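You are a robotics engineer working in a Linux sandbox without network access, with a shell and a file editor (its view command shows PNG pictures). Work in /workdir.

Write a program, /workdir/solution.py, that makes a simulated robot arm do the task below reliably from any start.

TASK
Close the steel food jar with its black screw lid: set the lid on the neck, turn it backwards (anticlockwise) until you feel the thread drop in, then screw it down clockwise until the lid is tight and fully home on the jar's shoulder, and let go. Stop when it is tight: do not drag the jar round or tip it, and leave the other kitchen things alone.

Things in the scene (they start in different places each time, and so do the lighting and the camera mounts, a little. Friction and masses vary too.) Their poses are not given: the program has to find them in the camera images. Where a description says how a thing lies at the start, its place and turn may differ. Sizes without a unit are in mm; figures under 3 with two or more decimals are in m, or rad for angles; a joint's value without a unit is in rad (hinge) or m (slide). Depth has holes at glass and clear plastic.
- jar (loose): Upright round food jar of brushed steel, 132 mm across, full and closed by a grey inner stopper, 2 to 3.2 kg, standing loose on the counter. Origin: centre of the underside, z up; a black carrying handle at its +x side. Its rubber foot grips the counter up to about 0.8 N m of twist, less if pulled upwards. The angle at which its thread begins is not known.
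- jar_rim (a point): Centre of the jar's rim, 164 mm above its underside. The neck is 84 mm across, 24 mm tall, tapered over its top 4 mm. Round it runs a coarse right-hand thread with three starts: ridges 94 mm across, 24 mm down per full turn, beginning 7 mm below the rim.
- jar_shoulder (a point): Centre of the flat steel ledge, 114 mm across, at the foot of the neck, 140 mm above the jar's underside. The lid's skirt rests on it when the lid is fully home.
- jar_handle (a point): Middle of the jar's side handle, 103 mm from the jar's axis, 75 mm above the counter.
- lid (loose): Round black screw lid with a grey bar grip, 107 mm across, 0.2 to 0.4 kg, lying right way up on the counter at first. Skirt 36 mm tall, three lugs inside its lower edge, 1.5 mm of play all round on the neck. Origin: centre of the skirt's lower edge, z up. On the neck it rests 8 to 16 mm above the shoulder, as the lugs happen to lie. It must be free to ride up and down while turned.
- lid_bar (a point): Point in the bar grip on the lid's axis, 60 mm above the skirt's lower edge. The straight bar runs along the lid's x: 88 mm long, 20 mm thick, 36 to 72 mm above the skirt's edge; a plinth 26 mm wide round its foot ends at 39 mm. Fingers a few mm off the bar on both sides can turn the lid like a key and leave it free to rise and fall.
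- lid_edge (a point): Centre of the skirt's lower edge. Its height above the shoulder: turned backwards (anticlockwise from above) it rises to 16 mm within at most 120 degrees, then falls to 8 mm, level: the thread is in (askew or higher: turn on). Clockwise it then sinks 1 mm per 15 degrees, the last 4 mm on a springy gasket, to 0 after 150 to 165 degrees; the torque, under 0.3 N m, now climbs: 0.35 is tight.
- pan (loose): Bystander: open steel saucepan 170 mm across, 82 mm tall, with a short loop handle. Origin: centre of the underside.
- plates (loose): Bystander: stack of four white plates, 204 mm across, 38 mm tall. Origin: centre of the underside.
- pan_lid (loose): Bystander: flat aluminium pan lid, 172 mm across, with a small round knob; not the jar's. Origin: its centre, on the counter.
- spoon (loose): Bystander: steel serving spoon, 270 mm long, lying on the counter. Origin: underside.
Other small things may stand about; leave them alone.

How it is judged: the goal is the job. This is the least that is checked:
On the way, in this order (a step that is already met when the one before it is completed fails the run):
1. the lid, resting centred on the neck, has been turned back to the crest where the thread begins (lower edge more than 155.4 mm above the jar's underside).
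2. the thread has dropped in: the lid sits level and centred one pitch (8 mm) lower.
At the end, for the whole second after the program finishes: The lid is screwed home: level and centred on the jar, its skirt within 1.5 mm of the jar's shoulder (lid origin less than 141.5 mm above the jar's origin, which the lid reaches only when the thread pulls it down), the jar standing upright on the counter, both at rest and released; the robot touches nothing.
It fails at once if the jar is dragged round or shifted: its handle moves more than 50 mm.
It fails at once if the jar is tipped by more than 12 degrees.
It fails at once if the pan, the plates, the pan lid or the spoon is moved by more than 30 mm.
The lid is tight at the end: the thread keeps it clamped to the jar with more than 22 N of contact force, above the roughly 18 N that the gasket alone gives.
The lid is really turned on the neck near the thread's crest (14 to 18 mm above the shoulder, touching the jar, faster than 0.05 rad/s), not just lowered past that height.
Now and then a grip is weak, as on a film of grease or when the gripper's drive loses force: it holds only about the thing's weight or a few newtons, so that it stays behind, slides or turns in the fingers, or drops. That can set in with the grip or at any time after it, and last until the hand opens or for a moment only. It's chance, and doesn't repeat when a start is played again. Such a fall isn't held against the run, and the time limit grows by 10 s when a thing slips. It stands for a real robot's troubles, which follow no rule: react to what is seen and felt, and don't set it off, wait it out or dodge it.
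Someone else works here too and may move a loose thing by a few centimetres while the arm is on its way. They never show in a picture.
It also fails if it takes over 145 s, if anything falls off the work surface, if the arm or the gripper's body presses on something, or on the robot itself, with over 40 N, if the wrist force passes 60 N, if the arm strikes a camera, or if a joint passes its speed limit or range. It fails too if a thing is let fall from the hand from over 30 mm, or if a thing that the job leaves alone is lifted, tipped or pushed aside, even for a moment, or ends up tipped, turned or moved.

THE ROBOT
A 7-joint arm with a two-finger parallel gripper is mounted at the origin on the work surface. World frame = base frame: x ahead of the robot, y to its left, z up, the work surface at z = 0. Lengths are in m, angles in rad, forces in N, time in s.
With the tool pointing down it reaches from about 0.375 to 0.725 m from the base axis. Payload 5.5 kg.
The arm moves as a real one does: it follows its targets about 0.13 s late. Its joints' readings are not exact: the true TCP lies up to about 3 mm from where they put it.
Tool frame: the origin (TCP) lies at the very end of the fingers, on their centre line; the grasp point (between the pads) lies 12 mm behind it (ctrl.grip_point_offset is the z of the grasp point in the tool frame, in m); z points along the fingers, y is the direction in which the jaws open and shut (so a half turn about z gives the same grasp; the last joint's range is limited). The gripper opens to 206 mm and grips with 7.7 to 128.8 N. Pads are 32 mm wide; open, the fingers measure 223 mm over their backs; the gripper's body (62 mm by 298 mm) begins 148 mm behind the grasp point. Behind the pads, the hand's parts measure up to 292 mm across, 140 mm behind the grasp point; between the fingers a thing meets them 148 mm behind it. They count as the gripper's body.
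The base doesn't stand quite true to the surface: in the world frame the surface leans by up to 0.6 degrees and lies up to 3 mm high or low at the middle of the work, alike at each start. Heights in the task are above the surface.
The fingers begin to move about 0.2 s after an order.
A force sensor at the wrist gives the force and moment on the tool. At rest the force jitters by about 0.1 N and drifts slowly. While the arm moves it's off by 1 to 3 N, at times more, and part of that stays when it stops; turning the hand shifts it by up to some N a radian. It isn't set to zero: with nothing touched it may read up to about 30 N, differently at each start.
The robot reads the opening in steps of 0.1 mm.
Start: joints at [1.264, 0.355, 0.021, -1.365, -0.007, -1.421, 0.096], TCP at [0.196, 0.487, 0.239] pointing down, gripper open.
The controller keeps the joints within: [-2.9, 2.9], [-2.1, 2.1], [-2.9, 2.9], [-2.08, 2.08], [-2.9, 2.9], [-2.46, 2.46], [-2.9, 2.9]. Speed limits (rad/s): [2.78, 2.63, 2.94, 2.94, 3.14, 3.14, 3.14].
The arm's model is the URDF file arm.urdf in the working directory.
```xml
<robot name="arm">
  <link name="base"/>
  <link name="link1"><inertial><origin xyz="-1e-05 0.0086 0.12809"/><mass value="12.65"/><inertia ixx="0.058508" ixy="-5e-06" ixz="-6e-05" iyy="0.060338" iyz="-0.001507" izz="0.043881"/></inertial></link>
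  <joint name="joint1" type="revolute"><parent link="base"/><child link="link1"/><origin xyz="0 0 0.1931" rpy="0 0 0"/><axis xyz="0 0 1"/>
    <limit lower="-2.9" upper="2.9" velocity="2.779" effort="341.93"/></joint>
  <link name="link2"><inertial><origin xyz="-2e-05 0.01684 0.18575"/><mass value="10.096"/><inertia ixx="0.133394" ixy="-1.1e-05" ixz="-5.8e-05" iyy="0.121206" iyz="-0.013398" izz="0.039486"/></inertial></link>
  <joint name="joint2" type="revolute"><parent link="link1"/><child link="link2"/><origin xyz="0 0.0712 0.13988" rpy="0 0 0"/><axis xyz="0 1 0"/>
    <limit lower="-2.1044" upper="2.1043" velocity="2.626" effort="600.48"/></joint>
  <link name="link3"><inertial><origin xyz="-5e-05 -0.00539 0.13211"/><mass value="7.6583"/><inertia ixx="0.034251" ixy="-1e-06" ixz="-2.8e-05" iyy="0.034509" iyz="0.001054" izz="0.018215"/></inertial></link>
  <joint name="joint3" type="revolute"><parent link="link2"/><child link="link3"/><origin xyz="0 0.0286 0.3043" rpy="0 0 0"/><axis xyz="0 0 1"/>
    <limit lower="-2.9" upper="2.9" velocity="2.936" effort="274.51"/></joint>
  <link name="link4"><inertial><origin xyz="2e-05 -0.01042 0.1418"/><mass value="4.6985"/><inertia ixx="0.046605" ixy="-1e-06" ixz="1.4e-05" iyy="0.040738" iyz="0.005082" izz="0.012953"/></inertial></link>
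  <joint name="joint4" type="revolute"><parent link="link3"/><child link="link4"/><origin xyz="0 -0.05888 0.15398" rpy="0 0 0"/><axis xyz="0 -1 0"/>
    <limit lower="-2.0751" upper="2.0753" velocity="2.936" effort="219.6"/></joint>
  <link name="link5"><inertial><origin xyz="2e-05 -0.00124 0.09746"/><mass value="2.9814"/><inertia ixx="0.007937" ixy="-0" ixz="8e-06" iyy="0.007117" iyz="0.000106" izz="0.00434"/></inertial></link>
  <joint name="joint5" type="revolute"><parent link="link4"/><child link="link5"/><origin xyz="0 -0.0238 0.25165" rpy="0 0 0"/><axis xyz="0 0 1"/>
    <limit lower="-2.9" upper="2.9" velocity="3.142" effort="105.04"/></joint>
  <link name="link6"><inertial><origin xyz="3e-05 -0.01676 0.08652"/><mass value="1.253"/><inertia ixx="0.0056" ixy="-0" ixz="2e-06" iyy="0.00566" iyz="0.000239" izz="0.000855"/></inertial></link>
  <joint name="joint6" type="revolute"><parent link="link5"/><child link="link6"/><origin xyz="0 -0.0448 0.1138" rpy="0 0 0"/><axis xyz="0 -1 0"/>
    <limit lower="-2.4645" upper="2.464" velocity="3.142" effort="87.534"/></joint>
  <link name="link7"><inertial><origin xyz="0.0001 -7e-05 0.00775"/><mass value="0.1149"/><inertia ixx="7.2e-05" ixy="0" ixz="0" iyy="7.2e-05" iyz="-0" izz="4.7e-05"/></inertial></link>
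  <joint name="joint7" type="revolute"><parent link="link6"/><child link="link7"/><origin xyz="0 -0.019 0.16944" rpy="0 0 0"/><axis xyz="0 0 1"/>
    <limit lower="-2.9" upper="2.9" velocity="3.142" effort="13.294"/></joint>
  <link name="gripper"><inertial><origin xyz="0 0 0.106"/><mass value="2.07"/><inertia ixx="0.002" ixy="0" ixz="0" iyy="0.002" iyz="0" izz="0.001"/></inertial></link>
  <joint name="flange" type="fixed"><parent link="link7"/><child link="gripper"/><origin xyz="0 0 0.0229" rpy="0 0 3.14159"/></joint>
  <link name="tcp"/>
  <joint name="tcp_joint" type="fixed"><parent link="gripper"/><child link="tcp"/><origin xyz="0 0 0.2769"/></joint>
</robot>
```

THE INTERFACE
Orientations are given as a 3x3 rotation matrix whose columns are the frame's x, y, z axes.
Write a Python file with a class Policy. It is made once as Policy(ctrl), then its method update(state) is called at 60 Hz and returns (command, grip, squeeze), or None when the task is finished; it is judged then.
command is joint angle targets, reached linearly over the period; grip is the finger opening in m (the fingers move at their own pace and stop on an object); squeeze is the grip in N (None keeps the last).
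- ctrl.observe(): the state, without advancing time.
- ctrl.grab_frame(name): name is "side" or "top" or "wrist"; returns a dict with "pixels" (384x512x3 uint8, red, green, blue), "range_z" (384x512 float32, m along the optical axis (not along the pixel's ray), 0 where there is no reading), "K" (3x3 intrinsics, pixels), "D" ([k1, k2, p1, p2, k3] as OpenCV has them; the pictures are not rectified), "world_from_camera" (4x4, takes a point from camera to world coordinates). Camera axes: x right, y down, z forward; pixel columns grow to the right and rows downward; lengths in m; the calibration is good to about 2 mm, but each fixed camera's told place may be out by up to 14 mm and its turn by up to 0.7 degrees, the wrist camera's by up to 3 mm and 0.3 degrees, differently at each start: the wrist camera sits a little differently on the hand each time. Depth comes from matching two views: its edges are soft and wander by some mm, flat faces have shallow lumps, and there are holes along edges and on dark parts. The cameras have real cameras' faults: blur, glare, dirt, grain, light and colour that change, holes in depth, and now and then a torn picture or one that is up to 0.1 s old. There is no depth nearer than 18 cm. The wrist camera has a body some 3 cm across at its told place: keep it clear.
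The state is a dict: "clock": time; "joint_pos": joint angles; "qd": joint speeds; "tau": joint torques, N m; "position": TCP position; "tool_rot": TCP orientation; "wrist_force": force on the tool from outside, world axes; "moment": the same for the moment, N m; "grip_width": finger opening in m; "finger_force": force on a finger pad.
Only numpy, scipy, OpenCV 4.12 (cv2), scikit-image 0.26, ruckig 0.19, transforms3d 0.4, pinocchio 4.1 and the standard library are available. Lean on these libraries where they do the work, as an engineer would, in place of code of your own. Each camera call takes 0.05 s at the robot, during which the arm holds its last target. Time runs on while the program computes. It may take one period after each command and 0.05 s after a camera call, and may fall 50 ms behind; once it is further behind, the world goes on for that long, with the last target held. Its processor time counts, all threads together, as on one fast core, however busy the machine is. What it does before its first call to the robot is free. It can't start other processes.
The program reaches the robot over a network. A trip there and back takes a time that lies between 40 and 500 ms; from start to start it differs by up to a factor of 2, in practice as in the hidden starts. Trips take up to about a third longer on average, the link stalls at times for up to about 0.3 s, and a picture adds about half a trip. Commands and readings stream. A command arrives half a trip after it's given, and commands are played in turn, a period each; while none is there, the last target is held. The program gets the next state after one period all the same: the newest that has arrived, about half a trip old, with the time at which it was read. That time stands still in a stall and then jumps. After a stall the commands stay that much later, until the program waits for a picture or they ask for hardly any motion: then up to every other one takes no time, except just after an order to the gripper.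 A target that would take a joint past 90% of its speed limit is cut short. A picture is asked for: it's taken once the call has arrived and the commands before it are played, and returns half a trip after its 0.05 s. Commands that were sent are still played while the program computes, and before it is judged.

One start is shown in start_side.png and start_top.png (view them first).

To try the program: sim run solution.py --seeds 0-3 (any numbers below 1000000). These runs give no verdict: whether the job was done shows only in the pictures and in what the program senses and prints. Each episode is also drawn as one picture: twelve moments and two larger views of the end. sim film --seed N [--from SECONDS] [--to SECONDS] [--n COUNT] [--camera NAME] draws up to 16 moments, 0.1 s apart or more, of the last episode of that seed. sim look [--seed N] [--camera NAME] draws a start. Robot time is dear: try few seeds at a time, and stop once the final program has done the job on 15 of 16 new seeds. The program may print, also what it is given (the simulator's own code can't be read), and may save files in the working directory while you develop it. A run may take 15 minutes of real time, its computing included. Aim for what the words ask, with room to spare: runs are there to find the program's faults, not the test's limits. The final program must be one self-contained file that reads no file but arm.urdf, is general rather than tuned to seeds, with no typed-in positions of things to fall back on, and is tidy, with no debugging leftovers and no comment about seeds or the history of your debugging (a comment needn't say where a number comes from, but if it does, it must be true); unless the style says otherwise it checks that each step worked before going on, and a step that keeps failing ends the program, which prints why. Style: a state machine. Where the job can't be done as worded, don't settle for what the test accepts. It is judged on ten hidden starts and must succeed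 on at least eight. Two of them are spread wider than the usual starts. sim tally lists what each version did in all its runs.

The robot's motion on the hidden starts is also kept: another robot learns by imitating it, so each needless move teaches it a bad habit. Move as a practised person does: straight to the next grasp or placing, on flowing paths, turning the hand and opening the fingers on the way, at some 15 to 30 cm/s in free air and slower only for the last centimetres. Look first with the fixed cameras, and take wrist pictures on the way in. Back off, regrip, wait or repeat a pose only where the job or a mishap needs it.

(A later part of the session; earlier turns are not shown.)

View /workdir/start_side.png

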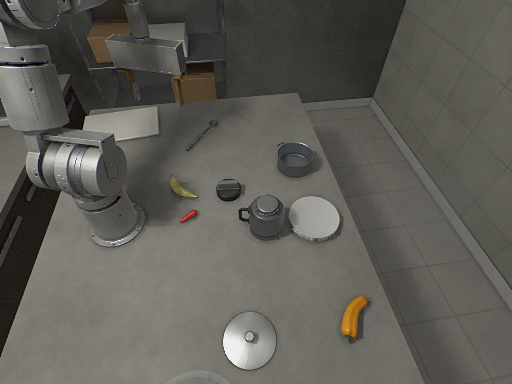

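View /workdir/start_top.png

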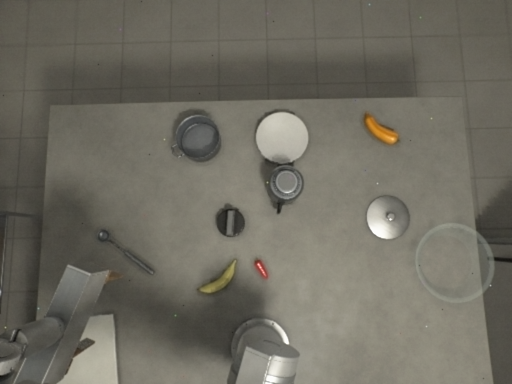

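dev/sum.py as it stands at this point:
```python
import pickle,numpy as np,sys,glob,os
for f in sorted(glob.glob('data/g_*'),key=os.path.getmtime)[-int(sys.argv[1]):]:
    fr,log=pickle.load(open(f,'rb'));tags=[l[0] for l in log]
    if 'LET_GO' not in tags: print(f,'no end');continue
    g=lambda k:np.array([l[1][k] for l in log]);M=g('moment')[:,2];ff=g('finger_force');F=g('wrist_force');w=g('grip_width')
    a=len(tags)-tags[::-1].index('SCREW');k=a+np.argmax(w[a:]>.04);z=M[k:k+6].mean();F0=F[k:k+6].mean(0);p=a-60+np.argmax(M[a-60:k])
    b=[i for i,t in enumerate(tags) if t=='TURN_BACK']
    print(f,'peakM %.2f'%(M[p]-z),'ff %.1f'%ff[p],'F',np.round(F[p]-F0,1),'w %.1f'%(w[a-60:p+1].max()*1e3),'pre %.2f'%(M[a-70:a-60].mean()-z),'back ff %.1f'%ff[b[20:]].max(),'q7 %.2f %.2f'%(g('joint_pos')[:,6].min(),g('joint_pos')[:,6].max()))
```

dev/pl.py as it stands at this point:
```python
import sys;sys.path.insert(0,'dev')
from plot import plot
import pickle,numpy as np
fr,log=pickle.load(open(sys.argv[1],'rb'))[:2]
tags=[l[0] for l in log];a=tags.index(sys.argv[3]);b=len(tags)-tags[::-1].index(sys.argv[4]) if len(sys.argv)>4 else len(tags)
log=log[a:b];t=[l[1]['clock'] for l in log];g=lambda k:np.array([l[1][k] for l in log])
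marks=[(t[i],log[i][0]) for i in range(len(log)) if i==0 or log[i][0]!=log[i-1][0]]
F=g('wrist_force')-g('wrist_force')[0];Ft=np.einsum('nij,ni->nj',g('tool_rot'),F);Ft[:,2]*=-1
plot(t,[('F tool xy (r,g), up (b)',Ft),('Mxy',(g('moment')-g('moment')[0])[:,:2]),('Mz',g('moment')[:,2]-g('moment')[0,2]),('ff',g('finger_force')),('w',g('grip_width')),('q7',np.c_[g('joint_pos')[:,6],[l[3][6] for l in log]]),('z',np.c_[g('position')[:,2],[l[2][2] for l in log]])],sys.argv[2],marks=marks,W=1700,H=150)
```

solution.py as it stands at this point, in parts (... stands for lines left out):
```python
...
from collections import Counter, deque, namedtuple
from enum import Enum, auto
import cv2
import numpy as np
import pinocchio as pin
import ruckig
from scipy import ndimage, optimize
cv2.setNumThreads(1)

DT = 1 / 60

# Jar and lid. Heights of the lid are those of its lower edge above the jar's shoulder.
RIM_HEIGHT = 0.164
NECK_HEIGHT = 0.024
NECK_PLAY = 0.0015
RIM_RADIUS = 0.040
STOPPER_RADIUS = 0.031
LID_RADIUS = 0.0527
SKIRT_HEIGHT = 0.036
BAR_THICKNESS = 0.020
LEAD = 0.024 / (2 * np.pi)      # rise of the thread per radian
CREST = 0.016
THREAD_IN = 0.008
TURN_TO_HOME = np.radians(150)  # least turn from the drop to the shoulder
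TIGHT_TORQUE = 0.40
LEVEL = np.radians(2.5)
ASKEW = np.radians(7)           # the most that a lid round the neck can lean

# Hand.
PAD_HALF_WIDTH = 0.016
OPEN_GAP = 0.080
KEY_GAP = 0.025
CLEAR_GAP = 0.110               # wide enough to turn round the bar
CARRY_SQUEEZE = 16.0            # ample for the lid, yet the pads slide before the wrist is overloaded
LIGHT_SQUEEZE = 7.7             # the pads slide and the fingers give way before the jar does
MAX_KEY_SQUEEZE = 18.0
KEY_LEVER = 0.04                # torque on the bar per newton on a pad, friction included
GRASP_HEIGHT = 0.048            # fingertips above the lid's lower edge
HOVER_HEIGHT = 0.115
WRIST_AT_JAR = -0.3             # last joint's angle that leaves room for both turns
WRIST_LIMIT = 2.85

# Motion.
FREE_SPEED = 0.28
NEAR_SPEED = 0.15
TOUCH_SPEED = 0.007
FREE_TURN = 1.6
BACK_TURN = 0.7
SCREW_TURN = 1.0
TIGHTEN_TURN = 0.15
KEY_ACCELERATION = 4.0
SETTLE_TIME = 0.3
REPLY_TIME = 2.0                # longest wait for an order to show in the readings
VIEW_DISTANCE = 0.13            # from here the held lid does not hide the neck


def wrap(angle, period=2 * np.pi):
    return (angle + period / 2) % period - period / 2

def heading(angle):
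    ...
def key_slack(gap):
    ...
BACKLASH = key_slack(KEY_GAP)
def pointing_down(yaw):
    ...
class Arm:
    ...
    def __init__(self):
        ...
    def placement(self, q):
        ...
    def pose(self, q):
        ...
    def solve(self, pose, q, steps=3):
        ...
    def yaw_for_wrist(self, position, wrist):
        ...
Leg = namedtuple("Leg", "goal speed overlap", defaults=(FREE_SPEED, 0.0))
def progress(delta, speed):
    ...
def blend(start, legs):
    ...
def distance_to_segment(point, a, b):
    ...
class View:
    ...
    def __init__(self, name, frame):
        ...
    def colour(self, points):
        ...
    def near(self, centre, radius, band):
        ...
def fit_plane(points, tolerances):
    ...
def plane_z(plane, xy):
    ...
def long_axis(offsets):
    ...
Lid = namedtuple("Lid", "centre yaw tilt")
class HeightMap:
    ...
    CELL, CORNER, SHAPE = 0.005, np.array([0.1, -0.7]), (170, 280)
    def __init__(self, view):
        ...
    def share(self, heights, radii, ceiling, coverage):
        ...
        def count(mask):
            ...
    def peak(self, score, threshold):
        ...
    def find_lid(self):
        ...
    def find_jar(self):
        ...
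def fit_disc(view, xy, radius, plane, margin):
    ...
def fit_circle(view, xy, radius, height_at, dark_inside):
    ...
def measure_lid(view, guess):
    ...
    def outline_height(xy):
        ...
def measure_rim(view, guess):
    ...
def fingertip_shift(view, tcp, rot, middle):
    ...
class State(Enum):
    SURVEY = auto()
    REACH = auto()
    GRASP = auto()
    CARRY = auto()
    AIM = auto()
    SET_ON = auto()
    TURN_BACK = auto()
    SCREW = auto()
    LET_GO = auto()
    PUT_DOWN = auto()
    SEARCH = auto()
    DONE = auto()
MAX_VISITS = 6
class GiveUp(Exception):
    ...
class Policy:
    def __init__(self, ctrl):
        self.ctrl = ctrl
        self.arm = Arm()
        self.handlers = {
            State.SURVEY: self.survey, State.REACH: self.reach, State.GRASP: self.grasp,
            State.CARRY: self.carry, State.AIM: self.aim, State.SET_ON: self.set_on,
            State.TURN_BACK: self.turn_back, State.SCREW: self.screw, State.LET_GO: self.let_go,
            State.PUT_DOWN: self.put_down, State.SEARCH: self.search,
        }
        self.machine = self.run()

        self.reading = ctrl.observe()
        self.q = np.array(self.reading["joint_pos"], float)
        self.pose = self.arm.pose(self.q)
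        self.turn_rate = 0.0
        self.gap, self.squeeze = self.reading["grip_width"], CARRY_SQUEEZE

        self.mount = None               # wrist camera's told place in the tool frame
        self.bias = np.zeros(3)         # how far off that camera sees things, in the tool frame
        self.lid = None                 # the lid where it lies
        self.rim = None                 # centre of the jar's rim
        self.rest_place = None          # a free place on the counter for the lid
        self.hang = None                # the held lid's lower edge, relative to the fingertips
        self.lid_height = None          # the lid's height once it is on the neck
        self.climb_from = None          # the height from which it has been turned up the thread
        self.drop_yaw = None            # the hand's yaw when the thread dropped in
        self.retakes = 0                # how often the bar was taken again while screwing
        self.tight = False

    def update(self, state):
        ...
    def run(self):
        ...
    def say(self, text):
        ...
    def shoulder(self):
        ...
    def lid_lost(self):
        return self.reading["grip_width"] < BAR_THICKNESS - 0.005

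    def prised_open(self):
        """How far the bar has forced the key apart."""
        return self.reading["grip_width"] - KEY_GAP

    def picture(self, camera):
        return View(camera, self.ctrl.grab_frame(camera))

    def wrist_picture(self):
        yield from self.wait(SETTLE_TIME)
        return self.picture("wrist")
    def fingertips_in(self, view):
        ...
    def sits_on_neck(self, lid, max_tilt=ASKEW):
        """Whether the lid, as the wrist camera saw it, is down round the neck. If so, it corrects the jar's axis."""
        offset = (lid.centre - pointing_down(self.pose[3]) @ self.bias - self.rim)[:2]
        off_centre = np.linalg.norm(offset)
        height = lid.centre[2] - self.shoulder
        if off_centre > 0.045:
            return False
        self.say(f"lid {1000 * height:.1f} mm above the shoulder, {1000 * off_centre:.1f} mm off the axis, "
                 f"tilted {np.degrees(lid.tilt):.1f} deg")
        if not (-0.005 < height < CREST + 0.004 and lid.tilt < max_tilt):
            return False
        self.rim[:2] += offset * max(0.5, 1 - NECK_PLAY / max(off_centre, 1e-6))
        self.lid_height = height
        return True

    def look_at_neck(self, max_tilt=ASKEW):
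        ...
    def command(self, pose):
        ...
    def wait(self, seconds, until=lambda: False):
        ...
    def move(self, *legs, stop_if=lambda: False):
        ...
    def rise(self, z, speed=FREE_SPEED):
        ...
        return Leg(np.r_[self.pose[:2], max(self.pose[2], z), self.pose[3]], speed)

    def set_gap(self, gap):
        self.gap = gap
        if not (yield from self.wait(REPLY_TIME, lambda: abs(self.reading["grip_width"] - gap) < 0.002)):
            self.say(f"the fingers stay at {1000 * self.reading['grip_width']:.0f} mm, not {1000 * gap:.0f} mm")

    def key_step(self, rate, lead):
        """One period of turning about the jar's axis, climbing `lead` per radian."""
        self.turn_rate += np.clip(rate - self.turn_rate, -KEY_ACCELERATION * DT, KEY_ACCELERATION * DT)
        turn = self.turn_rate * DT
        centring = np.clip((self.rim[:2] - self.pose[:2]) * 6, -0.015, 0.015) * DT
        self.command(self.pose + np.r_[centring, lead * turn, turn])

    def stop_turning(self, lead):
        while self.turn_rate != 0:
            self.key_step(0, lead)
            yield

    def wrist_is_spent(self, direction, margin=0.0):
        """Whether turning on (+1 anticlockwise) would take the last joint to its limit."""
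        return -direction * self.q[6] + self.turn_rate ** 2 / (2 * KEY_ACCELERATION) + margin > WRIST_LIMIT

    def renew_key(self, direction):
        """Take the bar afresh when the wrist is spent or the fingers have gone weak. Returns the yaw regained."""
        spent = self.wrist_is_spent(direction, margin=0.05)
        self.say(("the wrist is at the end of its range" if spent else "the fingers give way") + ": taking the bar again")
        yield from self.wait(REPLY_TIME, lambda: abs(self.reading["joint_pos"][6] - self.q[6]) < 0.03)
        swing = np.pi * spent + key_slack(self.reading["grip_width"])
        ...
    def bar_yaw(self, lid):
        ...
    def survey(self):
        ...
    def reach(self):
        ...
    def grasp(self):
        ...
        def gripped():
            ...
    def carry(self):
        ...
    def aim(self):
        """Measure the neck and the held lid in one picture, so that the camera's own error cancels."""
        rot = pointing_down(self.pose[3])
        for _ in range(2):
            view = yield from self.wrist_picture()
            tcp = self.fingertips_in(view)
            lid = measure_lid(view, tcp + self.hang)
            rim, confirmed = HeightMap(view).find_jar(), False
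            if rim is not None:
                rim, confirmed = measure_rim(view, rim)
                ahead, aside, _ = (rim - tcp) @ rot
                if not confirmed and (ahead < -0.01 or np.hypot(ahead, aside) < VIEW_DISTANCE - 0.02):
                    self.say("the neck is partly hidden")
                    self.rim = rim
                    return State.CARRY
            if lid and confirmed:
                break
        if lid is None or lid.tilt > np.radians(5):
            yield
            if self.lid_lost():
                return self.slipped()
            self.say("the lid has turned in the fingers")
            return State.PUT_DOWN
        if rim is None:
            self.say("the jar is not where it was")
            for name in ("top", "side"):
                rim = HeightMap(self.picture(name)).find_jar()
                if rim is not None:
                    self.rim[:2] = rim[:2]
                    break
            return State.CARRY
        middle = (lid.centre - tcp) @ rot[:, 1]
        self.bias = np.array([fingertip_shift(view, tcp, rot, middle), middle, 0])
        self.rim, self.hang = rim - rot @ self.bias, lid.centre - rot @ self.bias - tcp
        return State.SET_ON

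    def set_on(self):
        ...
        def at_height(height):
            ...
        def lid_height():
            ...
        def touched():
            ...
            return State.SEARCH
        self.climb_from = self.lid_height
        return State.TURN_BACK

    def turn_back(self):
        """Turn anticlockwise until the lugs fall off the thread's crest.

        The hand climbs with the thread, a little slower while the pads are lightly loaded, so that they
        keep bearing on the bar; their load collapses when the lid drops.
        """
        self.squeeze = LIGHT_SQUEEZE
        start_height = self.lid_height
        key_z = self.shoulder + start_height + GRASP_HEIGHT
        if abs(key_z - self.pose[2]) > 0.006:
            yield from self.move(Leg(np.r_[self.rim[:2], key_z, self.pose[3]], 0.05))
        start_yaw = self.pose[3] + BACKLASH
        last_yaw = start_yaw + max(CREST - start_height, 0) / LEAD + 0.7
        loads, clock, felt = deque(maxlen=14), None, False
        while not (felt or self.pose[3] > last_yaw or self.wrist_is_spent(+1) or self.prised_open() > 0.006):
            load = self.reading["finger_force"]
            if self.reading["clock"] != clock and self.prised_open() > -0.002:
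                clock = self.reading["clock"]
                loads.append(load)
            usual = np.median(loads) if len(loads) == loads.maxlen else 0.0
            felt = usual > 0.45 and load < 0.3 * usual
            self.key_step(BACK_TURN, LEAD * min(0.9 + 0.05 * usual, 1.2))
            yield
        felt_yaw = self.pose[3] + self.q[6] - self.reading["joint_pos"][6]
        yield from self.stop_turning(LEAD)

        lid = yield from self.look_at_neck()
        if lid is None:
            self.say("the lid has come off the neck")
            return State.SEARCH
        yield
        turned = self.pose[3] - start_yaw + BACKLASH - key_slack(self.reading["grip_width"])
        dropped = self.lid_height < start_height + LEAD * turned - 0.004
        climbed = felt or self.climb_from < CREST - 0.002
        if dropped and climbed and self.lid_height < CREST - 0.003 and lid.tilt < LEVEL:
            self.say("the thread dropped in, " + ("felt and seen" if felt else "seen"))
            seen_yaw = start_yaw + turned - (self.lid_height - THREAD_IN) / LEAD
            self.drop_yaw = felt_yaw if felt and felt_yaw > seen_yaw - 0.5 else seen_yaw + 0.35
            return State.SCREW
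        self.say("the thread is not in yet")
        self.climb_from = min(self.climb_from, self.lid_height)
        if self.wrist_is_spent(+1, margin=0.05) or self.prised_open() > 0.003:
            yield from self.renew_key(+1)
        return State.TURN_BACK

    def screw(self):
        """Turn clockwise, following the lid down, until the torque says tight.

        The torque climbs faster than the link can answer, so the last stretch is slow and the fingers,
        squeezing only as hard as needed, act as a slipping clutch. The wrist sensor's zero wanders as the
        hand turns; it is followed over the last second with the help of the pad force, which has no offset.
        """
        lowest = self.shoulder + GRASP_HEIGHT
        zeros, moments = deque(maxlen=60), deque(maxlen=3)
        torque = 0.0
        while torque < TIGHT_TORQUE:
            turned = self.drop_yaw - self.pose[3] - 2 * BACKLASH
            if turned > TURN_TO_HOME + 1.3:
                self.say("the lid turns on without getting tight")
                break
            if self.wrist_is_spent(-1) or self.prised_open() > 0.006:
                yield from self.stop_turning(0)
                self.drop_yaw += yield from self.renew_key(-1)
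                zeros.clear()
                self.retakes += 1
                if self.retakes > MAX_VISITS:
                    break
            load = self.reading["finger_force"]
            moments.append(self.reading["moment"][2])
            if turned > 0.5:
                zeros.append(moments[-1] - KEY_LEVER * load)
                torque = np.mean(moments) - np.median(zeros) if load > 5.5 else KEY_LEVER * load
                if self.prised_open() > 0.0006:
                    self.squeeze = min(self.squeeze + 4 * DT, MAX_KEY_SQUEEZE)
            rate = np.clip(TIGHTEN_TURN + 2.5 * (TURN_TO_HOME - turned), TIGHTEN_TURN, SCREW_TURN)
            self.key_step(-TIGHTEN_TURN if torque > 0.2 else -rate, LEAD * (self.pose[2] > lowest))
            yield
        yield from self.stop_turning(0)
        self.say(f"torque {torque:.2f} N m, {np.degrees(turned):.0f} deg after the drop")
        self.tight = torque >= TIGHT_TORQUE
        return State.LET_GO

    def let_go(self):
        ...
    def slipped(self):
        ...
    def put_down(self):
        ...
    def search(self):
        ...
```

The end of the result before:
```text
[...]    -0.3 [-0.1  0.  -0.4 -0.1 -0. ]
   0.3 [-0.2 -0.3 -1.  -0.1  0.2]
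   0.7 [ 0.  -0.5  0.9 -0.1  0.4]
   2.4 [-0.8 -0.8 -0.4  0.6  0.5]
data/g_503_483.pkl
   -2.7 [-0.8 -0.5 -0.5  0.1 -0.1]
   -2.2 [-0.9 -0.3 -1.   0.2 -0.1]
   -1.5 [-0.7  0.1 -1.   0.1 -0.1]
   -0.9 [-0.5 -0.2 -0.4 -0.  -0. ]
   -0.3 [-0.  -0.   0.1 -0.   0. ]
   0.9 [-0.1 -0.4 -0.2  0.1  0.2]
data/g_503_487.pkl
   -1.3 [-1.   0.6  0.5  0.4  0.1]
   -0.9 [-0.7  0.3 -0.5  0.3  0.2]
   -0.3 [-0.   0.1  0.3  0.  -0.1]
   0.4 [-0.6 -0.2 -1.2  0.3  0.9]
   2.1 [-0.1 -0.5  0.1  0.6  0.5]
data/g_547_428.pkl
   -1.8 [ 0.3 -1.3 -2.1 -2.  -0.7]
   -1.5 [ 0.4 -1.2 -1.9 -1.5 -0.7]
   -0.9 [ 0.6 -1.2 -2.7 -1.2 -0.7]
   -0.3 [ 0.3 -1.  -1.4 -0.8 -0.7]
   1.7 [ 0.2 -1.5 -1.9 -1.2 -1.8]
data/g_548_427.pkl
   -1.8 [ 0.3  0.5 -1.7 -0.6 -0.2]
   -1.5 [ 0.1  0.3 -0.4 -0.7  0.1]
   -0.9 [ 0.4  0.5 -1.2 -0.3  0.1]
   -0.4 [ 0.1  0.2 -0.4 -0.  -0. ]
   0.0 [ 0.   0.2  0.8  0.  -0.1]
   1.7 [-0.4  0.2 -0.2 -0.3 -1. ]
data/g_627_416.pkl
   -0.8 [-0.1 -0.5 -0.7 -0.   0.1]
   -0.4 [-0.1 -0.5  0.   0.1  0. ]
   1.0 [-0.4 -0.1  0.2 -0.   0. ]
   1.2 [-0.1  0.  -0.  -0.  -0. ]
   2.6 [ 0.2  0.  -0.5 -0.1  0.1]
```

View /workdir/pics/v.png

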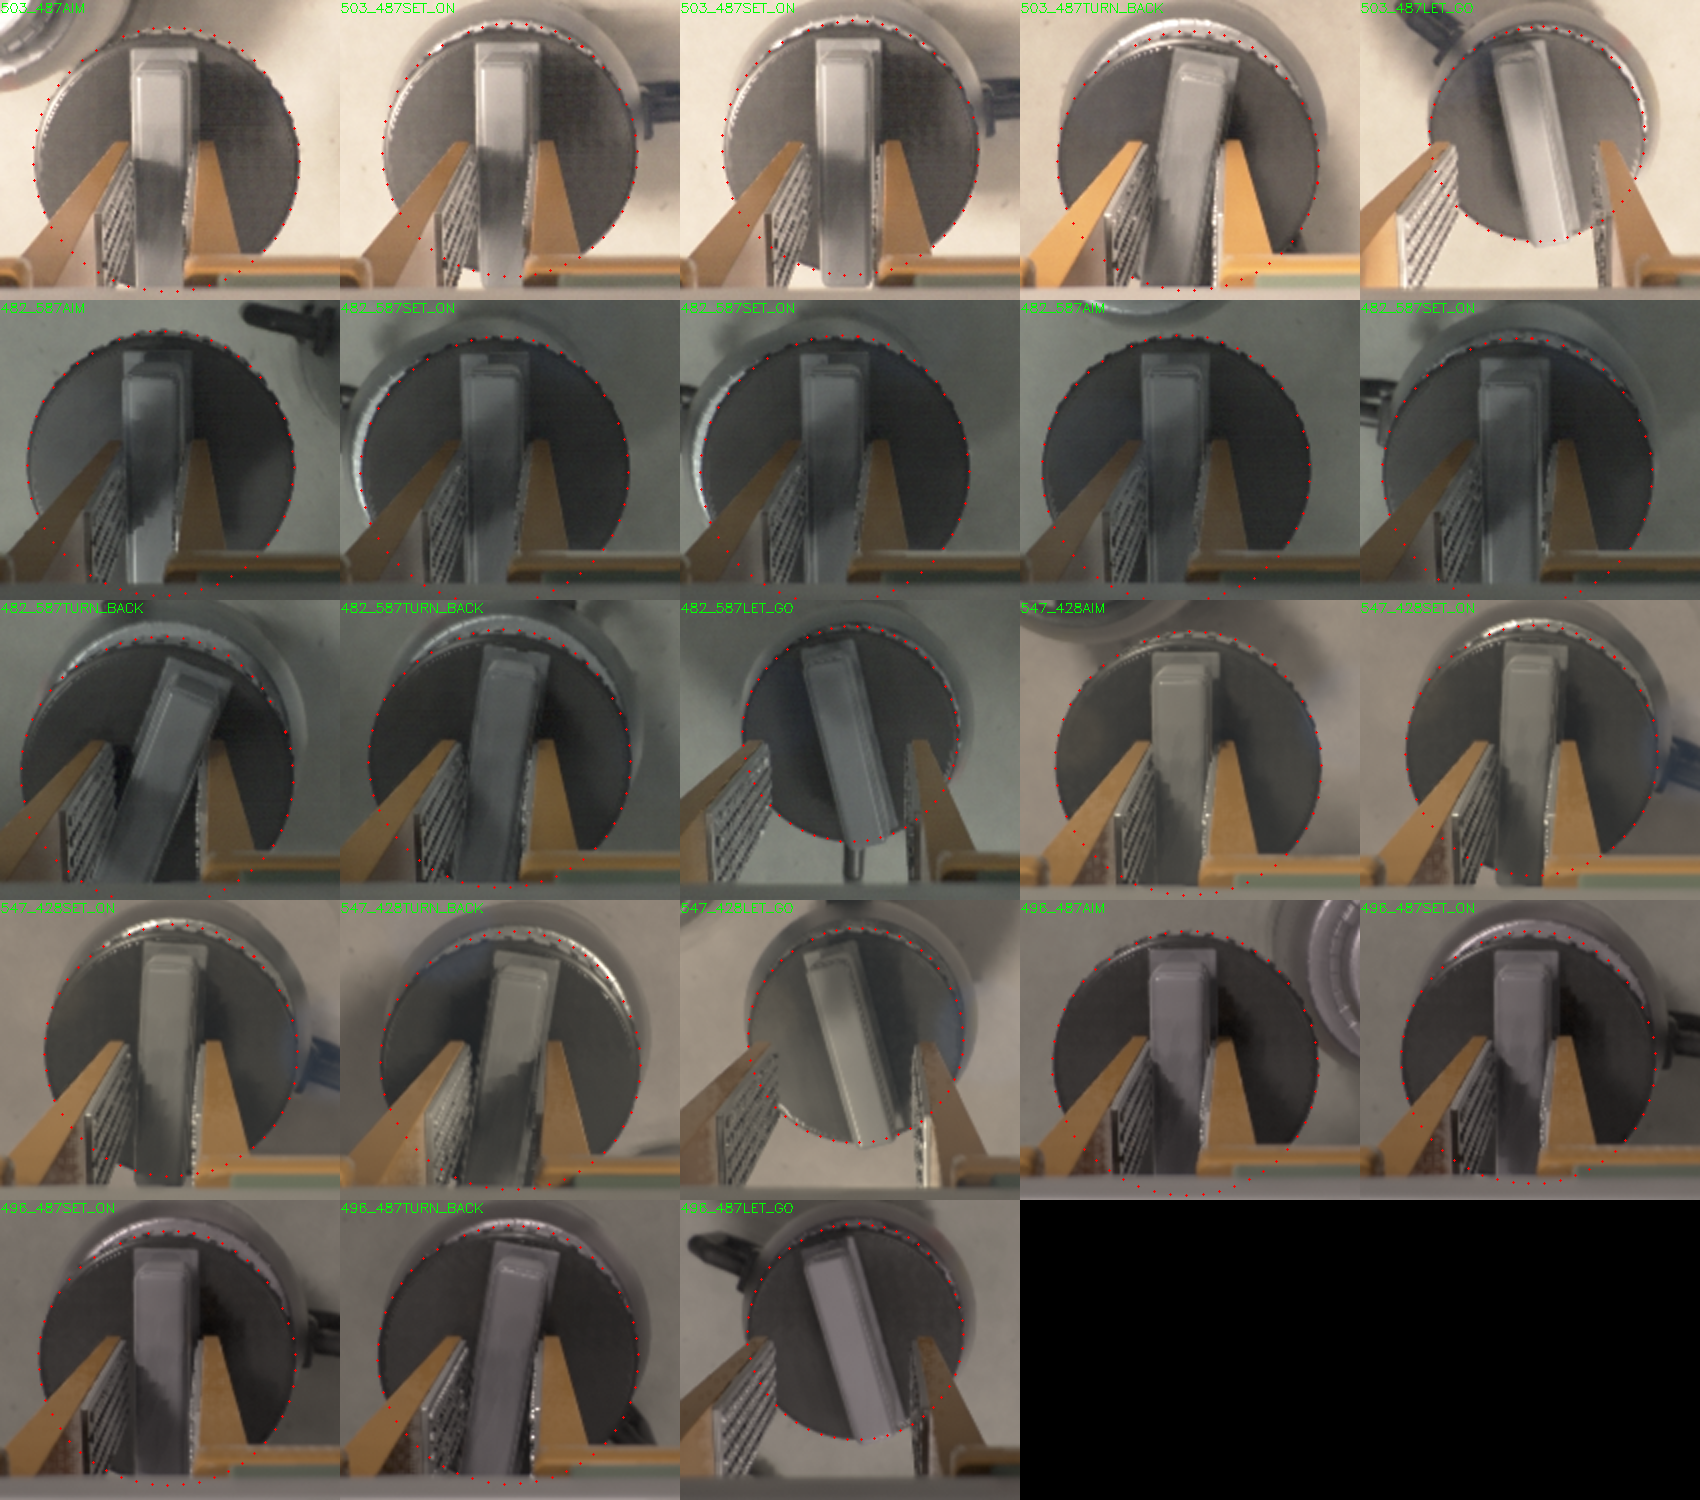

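```bash
cd /workdir; python - <<'E'
s=open('solution.py').read()
def rep(a,b,n=1):
    global s
    assert s.count(a)==n,a
    s=s.replace(a,b)
rep("NECK_PLAY = 0.0015\n","NECK_PLAY = 0.0025             # how far off the axis a seated lid may be seen\n".replace("0.0025             #","0.0025              #"))
rep("self.rim[:2] += offset * max(0.5, 1 - NECK_PLAY / max(off_centre, 1e-6))","self.rim[:2] += offset * (1 - NECK_PLAY / max(off_centre, NECK_PLAY))")
rep('''is down round the neck. If so, it corrects the jar's axis."""''','''is down round the neck.

        If so, its height is noted, and the jar's axis is corrected by as much as the play cannot explain.
        """''')
rep('''        middle = (lid.centre - tcp) @ rot[:, 1]
        self.bias = np.array([fingertip_shift(view, tcp, rot, middle), middle, 0])
''','''        if lid.tilt < np.radians(1.7):
            middle = (lid.centre - tcp) @ rot[:, 1]
            self.bias = np.array([fingertip_shift(view, tcp, rot, middle), middle, 0])
''')
rep('''so that the camera's own error cancels."""''','''so that the camera's own error cancels.

        That error is found too, for turning about the true axis later: a level lid is centred between the fingers.
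        """''')
i=s.index('    def key_step'); j=s.index('    def stop_turning')
s=s[:i]+'''    def key_step(self, rate, lead):
        """One period of turning about the jar's axis, climbing `lead` per radian.

        If one finger alone pushes the bar, the hand is off the axis: the axis yields to that side force.
        """
        if self.reading["finger_force"] < 1.0:
            self.idle_forces.append(self.reading["wrist_force"])
        side, _ = self.key_forces()
        self.rim[:2] += self.reading["tool_rot"][:2, 1] * (side - np.clip(side, -1.5, 1.5)) * KEY_YIELD * DT
        self.turn_rate += np.clip(rate - self.turn_rate, -KEY_ACCELERATION * DT, KEY_ACCELERATION * DT)
        turn = self.turn_rate * DT
        centring = np.clip((self.rim[:2] - self.pose[:2]) * 8, -0.015, 0.015) * DT
        lift = np.clip(self.lift_due * 10, -0.03, 0.03) * DT
        self.lift_due -= lift
        self.command(self.pose + np.r_[centring, lift + lead * turn, turn])

'''+s[j:]
rep('''    def picture(self, camera):''','''    def key_forces(self):
        """Force on the key across the bar and upwards, each bounded by what the pads' load can account for."""
        if not self.idle_forces:
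            return 0.0, 0.0
        force = self.reading["wrist_force"] - np.median(self.idle_forces, axis=0)
        bound = self.reading["finger_force"] * np.array([2, 3])
        return np.clip([force @ self.reading["tool_rot"][:, 1], force[2]], -bound, bound)

    def picture(self, camera):''')
rep("KEY_ACCELERATION = 4.0\n","KEY_ACCELERATION = 4.0\nKEY_YIELD = 0.0004              # sideways speed of the key per newton\n")
rep("        self.turn_rate = 0.0\n","        self.turn_rate = 0.0\n        self.lift_due = 0.0             # change of height that the key makes as it turns\n        self.idle_forces = deque(maxlen=40)\n")
rep('''        key_z = self.shoulder + start_height + GRASP_HEIGHT
        if abs(key_z - self.pose[2]) > 0.006:
            yield from self.move(Leg(np.r_[self.rim[:2], key_z, self.pose[3]], 0.05))
''','''        self.lift_due = self.shoulder + start_height + KEY_HEIGHT - self.pose[2]
        highest = self.shoulder + CREST + KEY_HEIGHT + 0.003
''')
rep('''            felt = usual > 0.45 and load < 0.3 * usual
            self.key_step(BACK_TURN, LEAD * min(0.9 + 0.05 * usual, 1.2))
''','''            felt = usual > 0.3 and load < 0.1
            self.key_step(BACK_TURN, LEAD * np.clip(0.6 + 0.15 * usual, 0.9, 1.8) * (self.pose[2] < highest))
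''')
rep('''a little slower while the pads are lightly loaded, so that they
        keep bearing on the bar; their load collapses when the lid drops.''','''faster if the pads bind on the bar. Their load vanishes for a
        moment when the lid drops; a picture then confirms that it is one pitch lower and level.''')
rep("HOVER_HEIGHT = 0.115\n","KEY_HEIGHT = 0.050\nHOVER_HEIGHT = 0.115\n")
rep("TIGHT_TORQUE = 0.40\n","TIGHT_TORQUE = 0.36             # not counting the friction that the hand's own push causes\nPUSH_LEVER = 0.008              # that friction's torque per newton\n")
rep('''        lowest = self.shoulder + GRASP_HEIGHT
''','''        lowest = self.shoulder + KEY_HEIGHT
''')
rep('''            moments.append(self.reading["moment"][2])
''','''            side, press = self.key_forces()
            moments.append(self.reading["moment"][2])
''')
rep('''                torque = np.mean(moments) - np.median(zeros) if load > 5.5 else KEY_LEVER * load
''','''                torque = np.mean(moments) - np.median(zeros) if load > 5.5 else KEY_LEVER * load
                torque -= PUSH_LEVER * (abs(side) + max(press, 0))
''')
rep("self.key_step(-TIGHTEN_TURN if torque > 0.2 else -rate, LEAD * (self.pose[2] > lowest))","self.key_step(-TIGHTEN_TURN if load > 5.5 else -rate, LEAD * (self.pose[2] > lowest and press < 8))")
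open('solution.py','w').write(s)
E
cat >> dev/inj.py <<'E'
_R=Policy
class Policy(_R):
    def turn_back(s):
        if s.mode=='offaxis' and not s.done: s.done=True; s.rim[:2]+=[.0025,-.0025]
        return (yield from super().turn_back())
E
sed -i "s/^MODES=.*/MODES=[(501,484,'offaxis'),(481,587,'moved'),(548,427,'none'),(496,487,'offaxis')]/" dev/inj.py; cat solution.py dev/tail.py dev/inj.py > dev/x4.py; sim run dev/x4.py --seeds 0-3; python dev/sum.py 4;python dev/pl.py data/g_503_487.pkl pics/a.png TURN_BACK; python dev/pl.py data/g_547_428.pkl pics/b.png TURN_BACK
```

View /workdir/pics/a.png

View /workdir/pics/b.png

```text
seed 0: ran (53.58 s, 0.29 s of it while the program computed)
  peaks (forces smoothed over 0.04 s; joint_speed as a share of its limit): {'wrist_N': 24.15, 'joint_speed': 0.51}
  printed:
      0.0 s  SURVEY
      0.0 s  REACH
    MODE offaxis
      4.8 s  GRASP
      7.2 s  CARRY
      8.2 s  the lid slipped out of the hand
      8.2 s  SEARCH
      8.9 s  REACH
     10.7 s  GRASP
     13.0 s  CARRY
     15.1 s  AIM
     15.4 s  SET_ON
     20.6 s  lid 13.3 mm above the shoulder, 0.6 mm off the axis, tilted 0.6 deg
     20.6 s  TURN_BACK
     23.2 s  lid 10.1 mm above the shoulder, 3.0 mm off the axis, tilted 3.7 deg
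     23.8 s  the thread is not in yet
     23.8 s  TURN_BACK
     25.8 s  lid 11.1 mm above the shoulder, 2.4 mm off the axis, tilted 1.8 deg
     26.4 s  the thread is not in yet
     26.4 s  the fingers give way: taking the bar again
     29.0 s  TURN_BACK
     30.7 s  lid 12.7 mm above the shoulder, 2.3 mm off the axis, tilted 1.6 deg
     31.4 s  the thread is not in yet
     31.4 s  the wrist is at the end of its range: taking the bar again
     36.0 s  TURN_BACK
     37.8 s  lid 8.8 mm above the shoulder, 0.9 mm off the axis, tilted 0.4 deg
     38.4 s  the thread dropped in, felt and seen
     38.4 s  SCREW
     41.7 s  the wrist is at the end of its range: taking the bar again
     50.0 s  torque 0.36 N m, 170 deg after the drop
     50.0 s  LET_GO
     51.4 s  lid -1.4 mm above the shoulder, 2.4 mm off the axis, tilted 0.7 deg
     51.4 s  done: the lid is tight and home
    log 503_487 bias [-0.0016      0.00115646  0.        ] hang [ 0.00244174  0.00178218 -0.04816686]
seed 1: ran (40.57 s, 0.42 s of it while the program computed)
  peaks (forces smoothed over 0.04 s; joint_speed as a share of its limit): {'wrist_N': 20.03, 'joint_speed': 0.32}
  printed:
      0.0 s  SURVEY
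      0.0 s  REACH
    MODE moved
      3.5 s  GRASP
      5.9 s  CARRY
      6.8 s  the lid slipped out of the hand
      6.8 s  SEARCH
      7.6 s  REACH
      9.3 s  GRASP
     11.7 s  CARRY
     13.8 s  AIM
     14.1 s  SET_ON
     17.7 s  lid 20.9 mm above the shoulder, 4.9 mm off the axis, tilted 4.1 deg
     18.6 s  lid 20.9 mm above the shoulder, 4.7 mm off the axis, tilted 4.2 deg
     18.6 s  the lid came down on the rim
     18.6 s  CARRY
     20.2 s  AIM
     20.6 s  SET_ON
     25.8 s  lid 11.2 mm above the shoulder, 2.3 mm off the axis, tilted 0.8 deg
     25.8 s  TURN_BACK
     29.5 s  lid 9.7 mm above the shoulder, 1.3 mm off the axis, tilted 0.8 deg
     30.1 s  the thread dropped in, felt and seen
     30.1 s  SCREW
     37.0 s  torque 0.36 N m, 175 deg after the drop
     37.0 s  LET_GO
     38.4 s  lid -1.0 mm above the shoulder, 2.3 mm off the axis, tilted 0.9 deg
     38.4 s  done: the lid is tight and home
    log 482_587 bias [-0.0016     -0.00088172  0.        ] hang [-0.00151858  0.00297784 -0.04686068]
seed 2: ran (31.17 s, 0.28 s of it while the program computed)
  peaks (forces smoothed over 0.04 s; joint_speed as a share of its limit): {'wrist_N': 15.85, 'joint_speed': 0.32}; upsets: ['lid was moved 19 mm at 3.2 s']
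  printed:
      0.0 s  SURVEY
      0.0 s  REACH
    MODE none
      3.8 s  GRASP
      6.1 s  CARRY
      7.7 s  AIM
      8.0 s  SET_ON
     13.3 s  lid 11.5 mm above the shoulder, 0.3 mm off the axis, tilted 0.9 deg
     13.3 s  TURN_BACK
     17.4 s  lid 10.7 mm above the shoulder, 1.7 mm off the axis, tilted 0.6 deg
     17.9 s  the thread dropped in, seen
     17.9 s  SCREW
     27.8 s  torque 0.36 N m, 199 deg after the drop
     27.8 s  LET_GO
     29.2 s  lid -0.9 mm above the shoulder, 0.9 mm off the axis, tilted 0.5 deg
     29.2 s  done: the lid is tight and home
    log 547_428 bias [-0.0014      0.00226656  0.        ] hang [ 0.00084333  0.0007914  -0.04793625]
seed 3: ran (41.06 s, 0.25 s of it while the program computed)
  peaks (forces smoothed over 0.04 s; joint_speed as a share of its limit): {'wrist_N': 22.47, 'joint_speed': 0.6}; upsets: ['lid was moved 25 mm at 2.4 s']
  printed:
      0.0 s  SURVEY
      0.0 s  REACH
    MODE offaxis
      3.3 s  GRASP
      5.8 s  CARRY
      7.2 s  AIM
      7.5 s  SET_ON
     12.2 s  lid 15.7 mm above the shoulder, 0.2 mm off the axis, tilted 0.7 deg
     12.2 s  TURN_BACK
     14.6 s  lid 11.5 mm above the shoulder, 1.9 mm off the axis, tilted 3.3 deg
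     14.9 s  the thread is not in yet
     14.9 s  TURN_BACK
     16.6 s  lid 12.2 mm above the shoulder, 0.7 mm off the axis, tilted 1.9 deg
     17.1 s  the thread is not in yet
     17.1 s  the fingers give way: taking the bar again
     19.6 s  TURN_BACK
     21.8 s  lid 11.3 mm above the shoulder, 1.1 mm off the axis, tilted 3.2 deg
     22.4 s  the thread is not in yet
     22.4 s  the wrist is at the end of its range: taking the bar again
     26.7 s  TURN_BACK
     30.3 s  lid 8.6 mm above the shoulder, 1.0 mm off the axis, tilted 0.3 deg
     30.8 s  the thread dropped in, seen
     30.8 s  SCREW
     37.6 s  torque 0.37 N m, 181 deg after the drop
     37.6 s  LET_GO
     39.1 s  lid -0.0 mm above the shoulder, 0.8 mm off the axis, tilted 0.9 deg
     39.1 s  done: the lid is tight and home
    log 496_487 bias [0.0004     0.00086098 0.        ] hang [-0.0005051  -0.00010098 -0.04836862]
seed 0 drawn, picture: /workdir/pics/film_33_0.png
seed 1 drawn, picture: /workdir/pics/film_33_1.png
seed 2 drawn, picture: /workdir/pics/film_33_2.png
seed 3 drawn, picture: /workdir/pics/film_33_3.png
4 run
data/g_547_428.pkl peakM 0.61 ff 11.1 F [-1.2 -0.8  8.7] w 27.7 pre 0.15 back ff 5.8 q7 -2.39 1.73
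data/g_496_487.pkl peakM 0.61 ff 10.9 F [-1.9 -3.1  7.7] w 27.5 pre 0.10 back ff 11.4 q7 -2.85 1.56
data/g_482_587.pkl peakM 0.93 ff 16.6 F [-3.  -4.  18.9] w 30.1 pre 0.25 back ff 1.9 q7 -2.12 1.70
data/g_503_487.pkl peakM 0.58 ff 10.9 F [-7.2  3.9  7.7] w 25.8 pre 0.29 back ff 14.2 q7 -2.85 2.84
```

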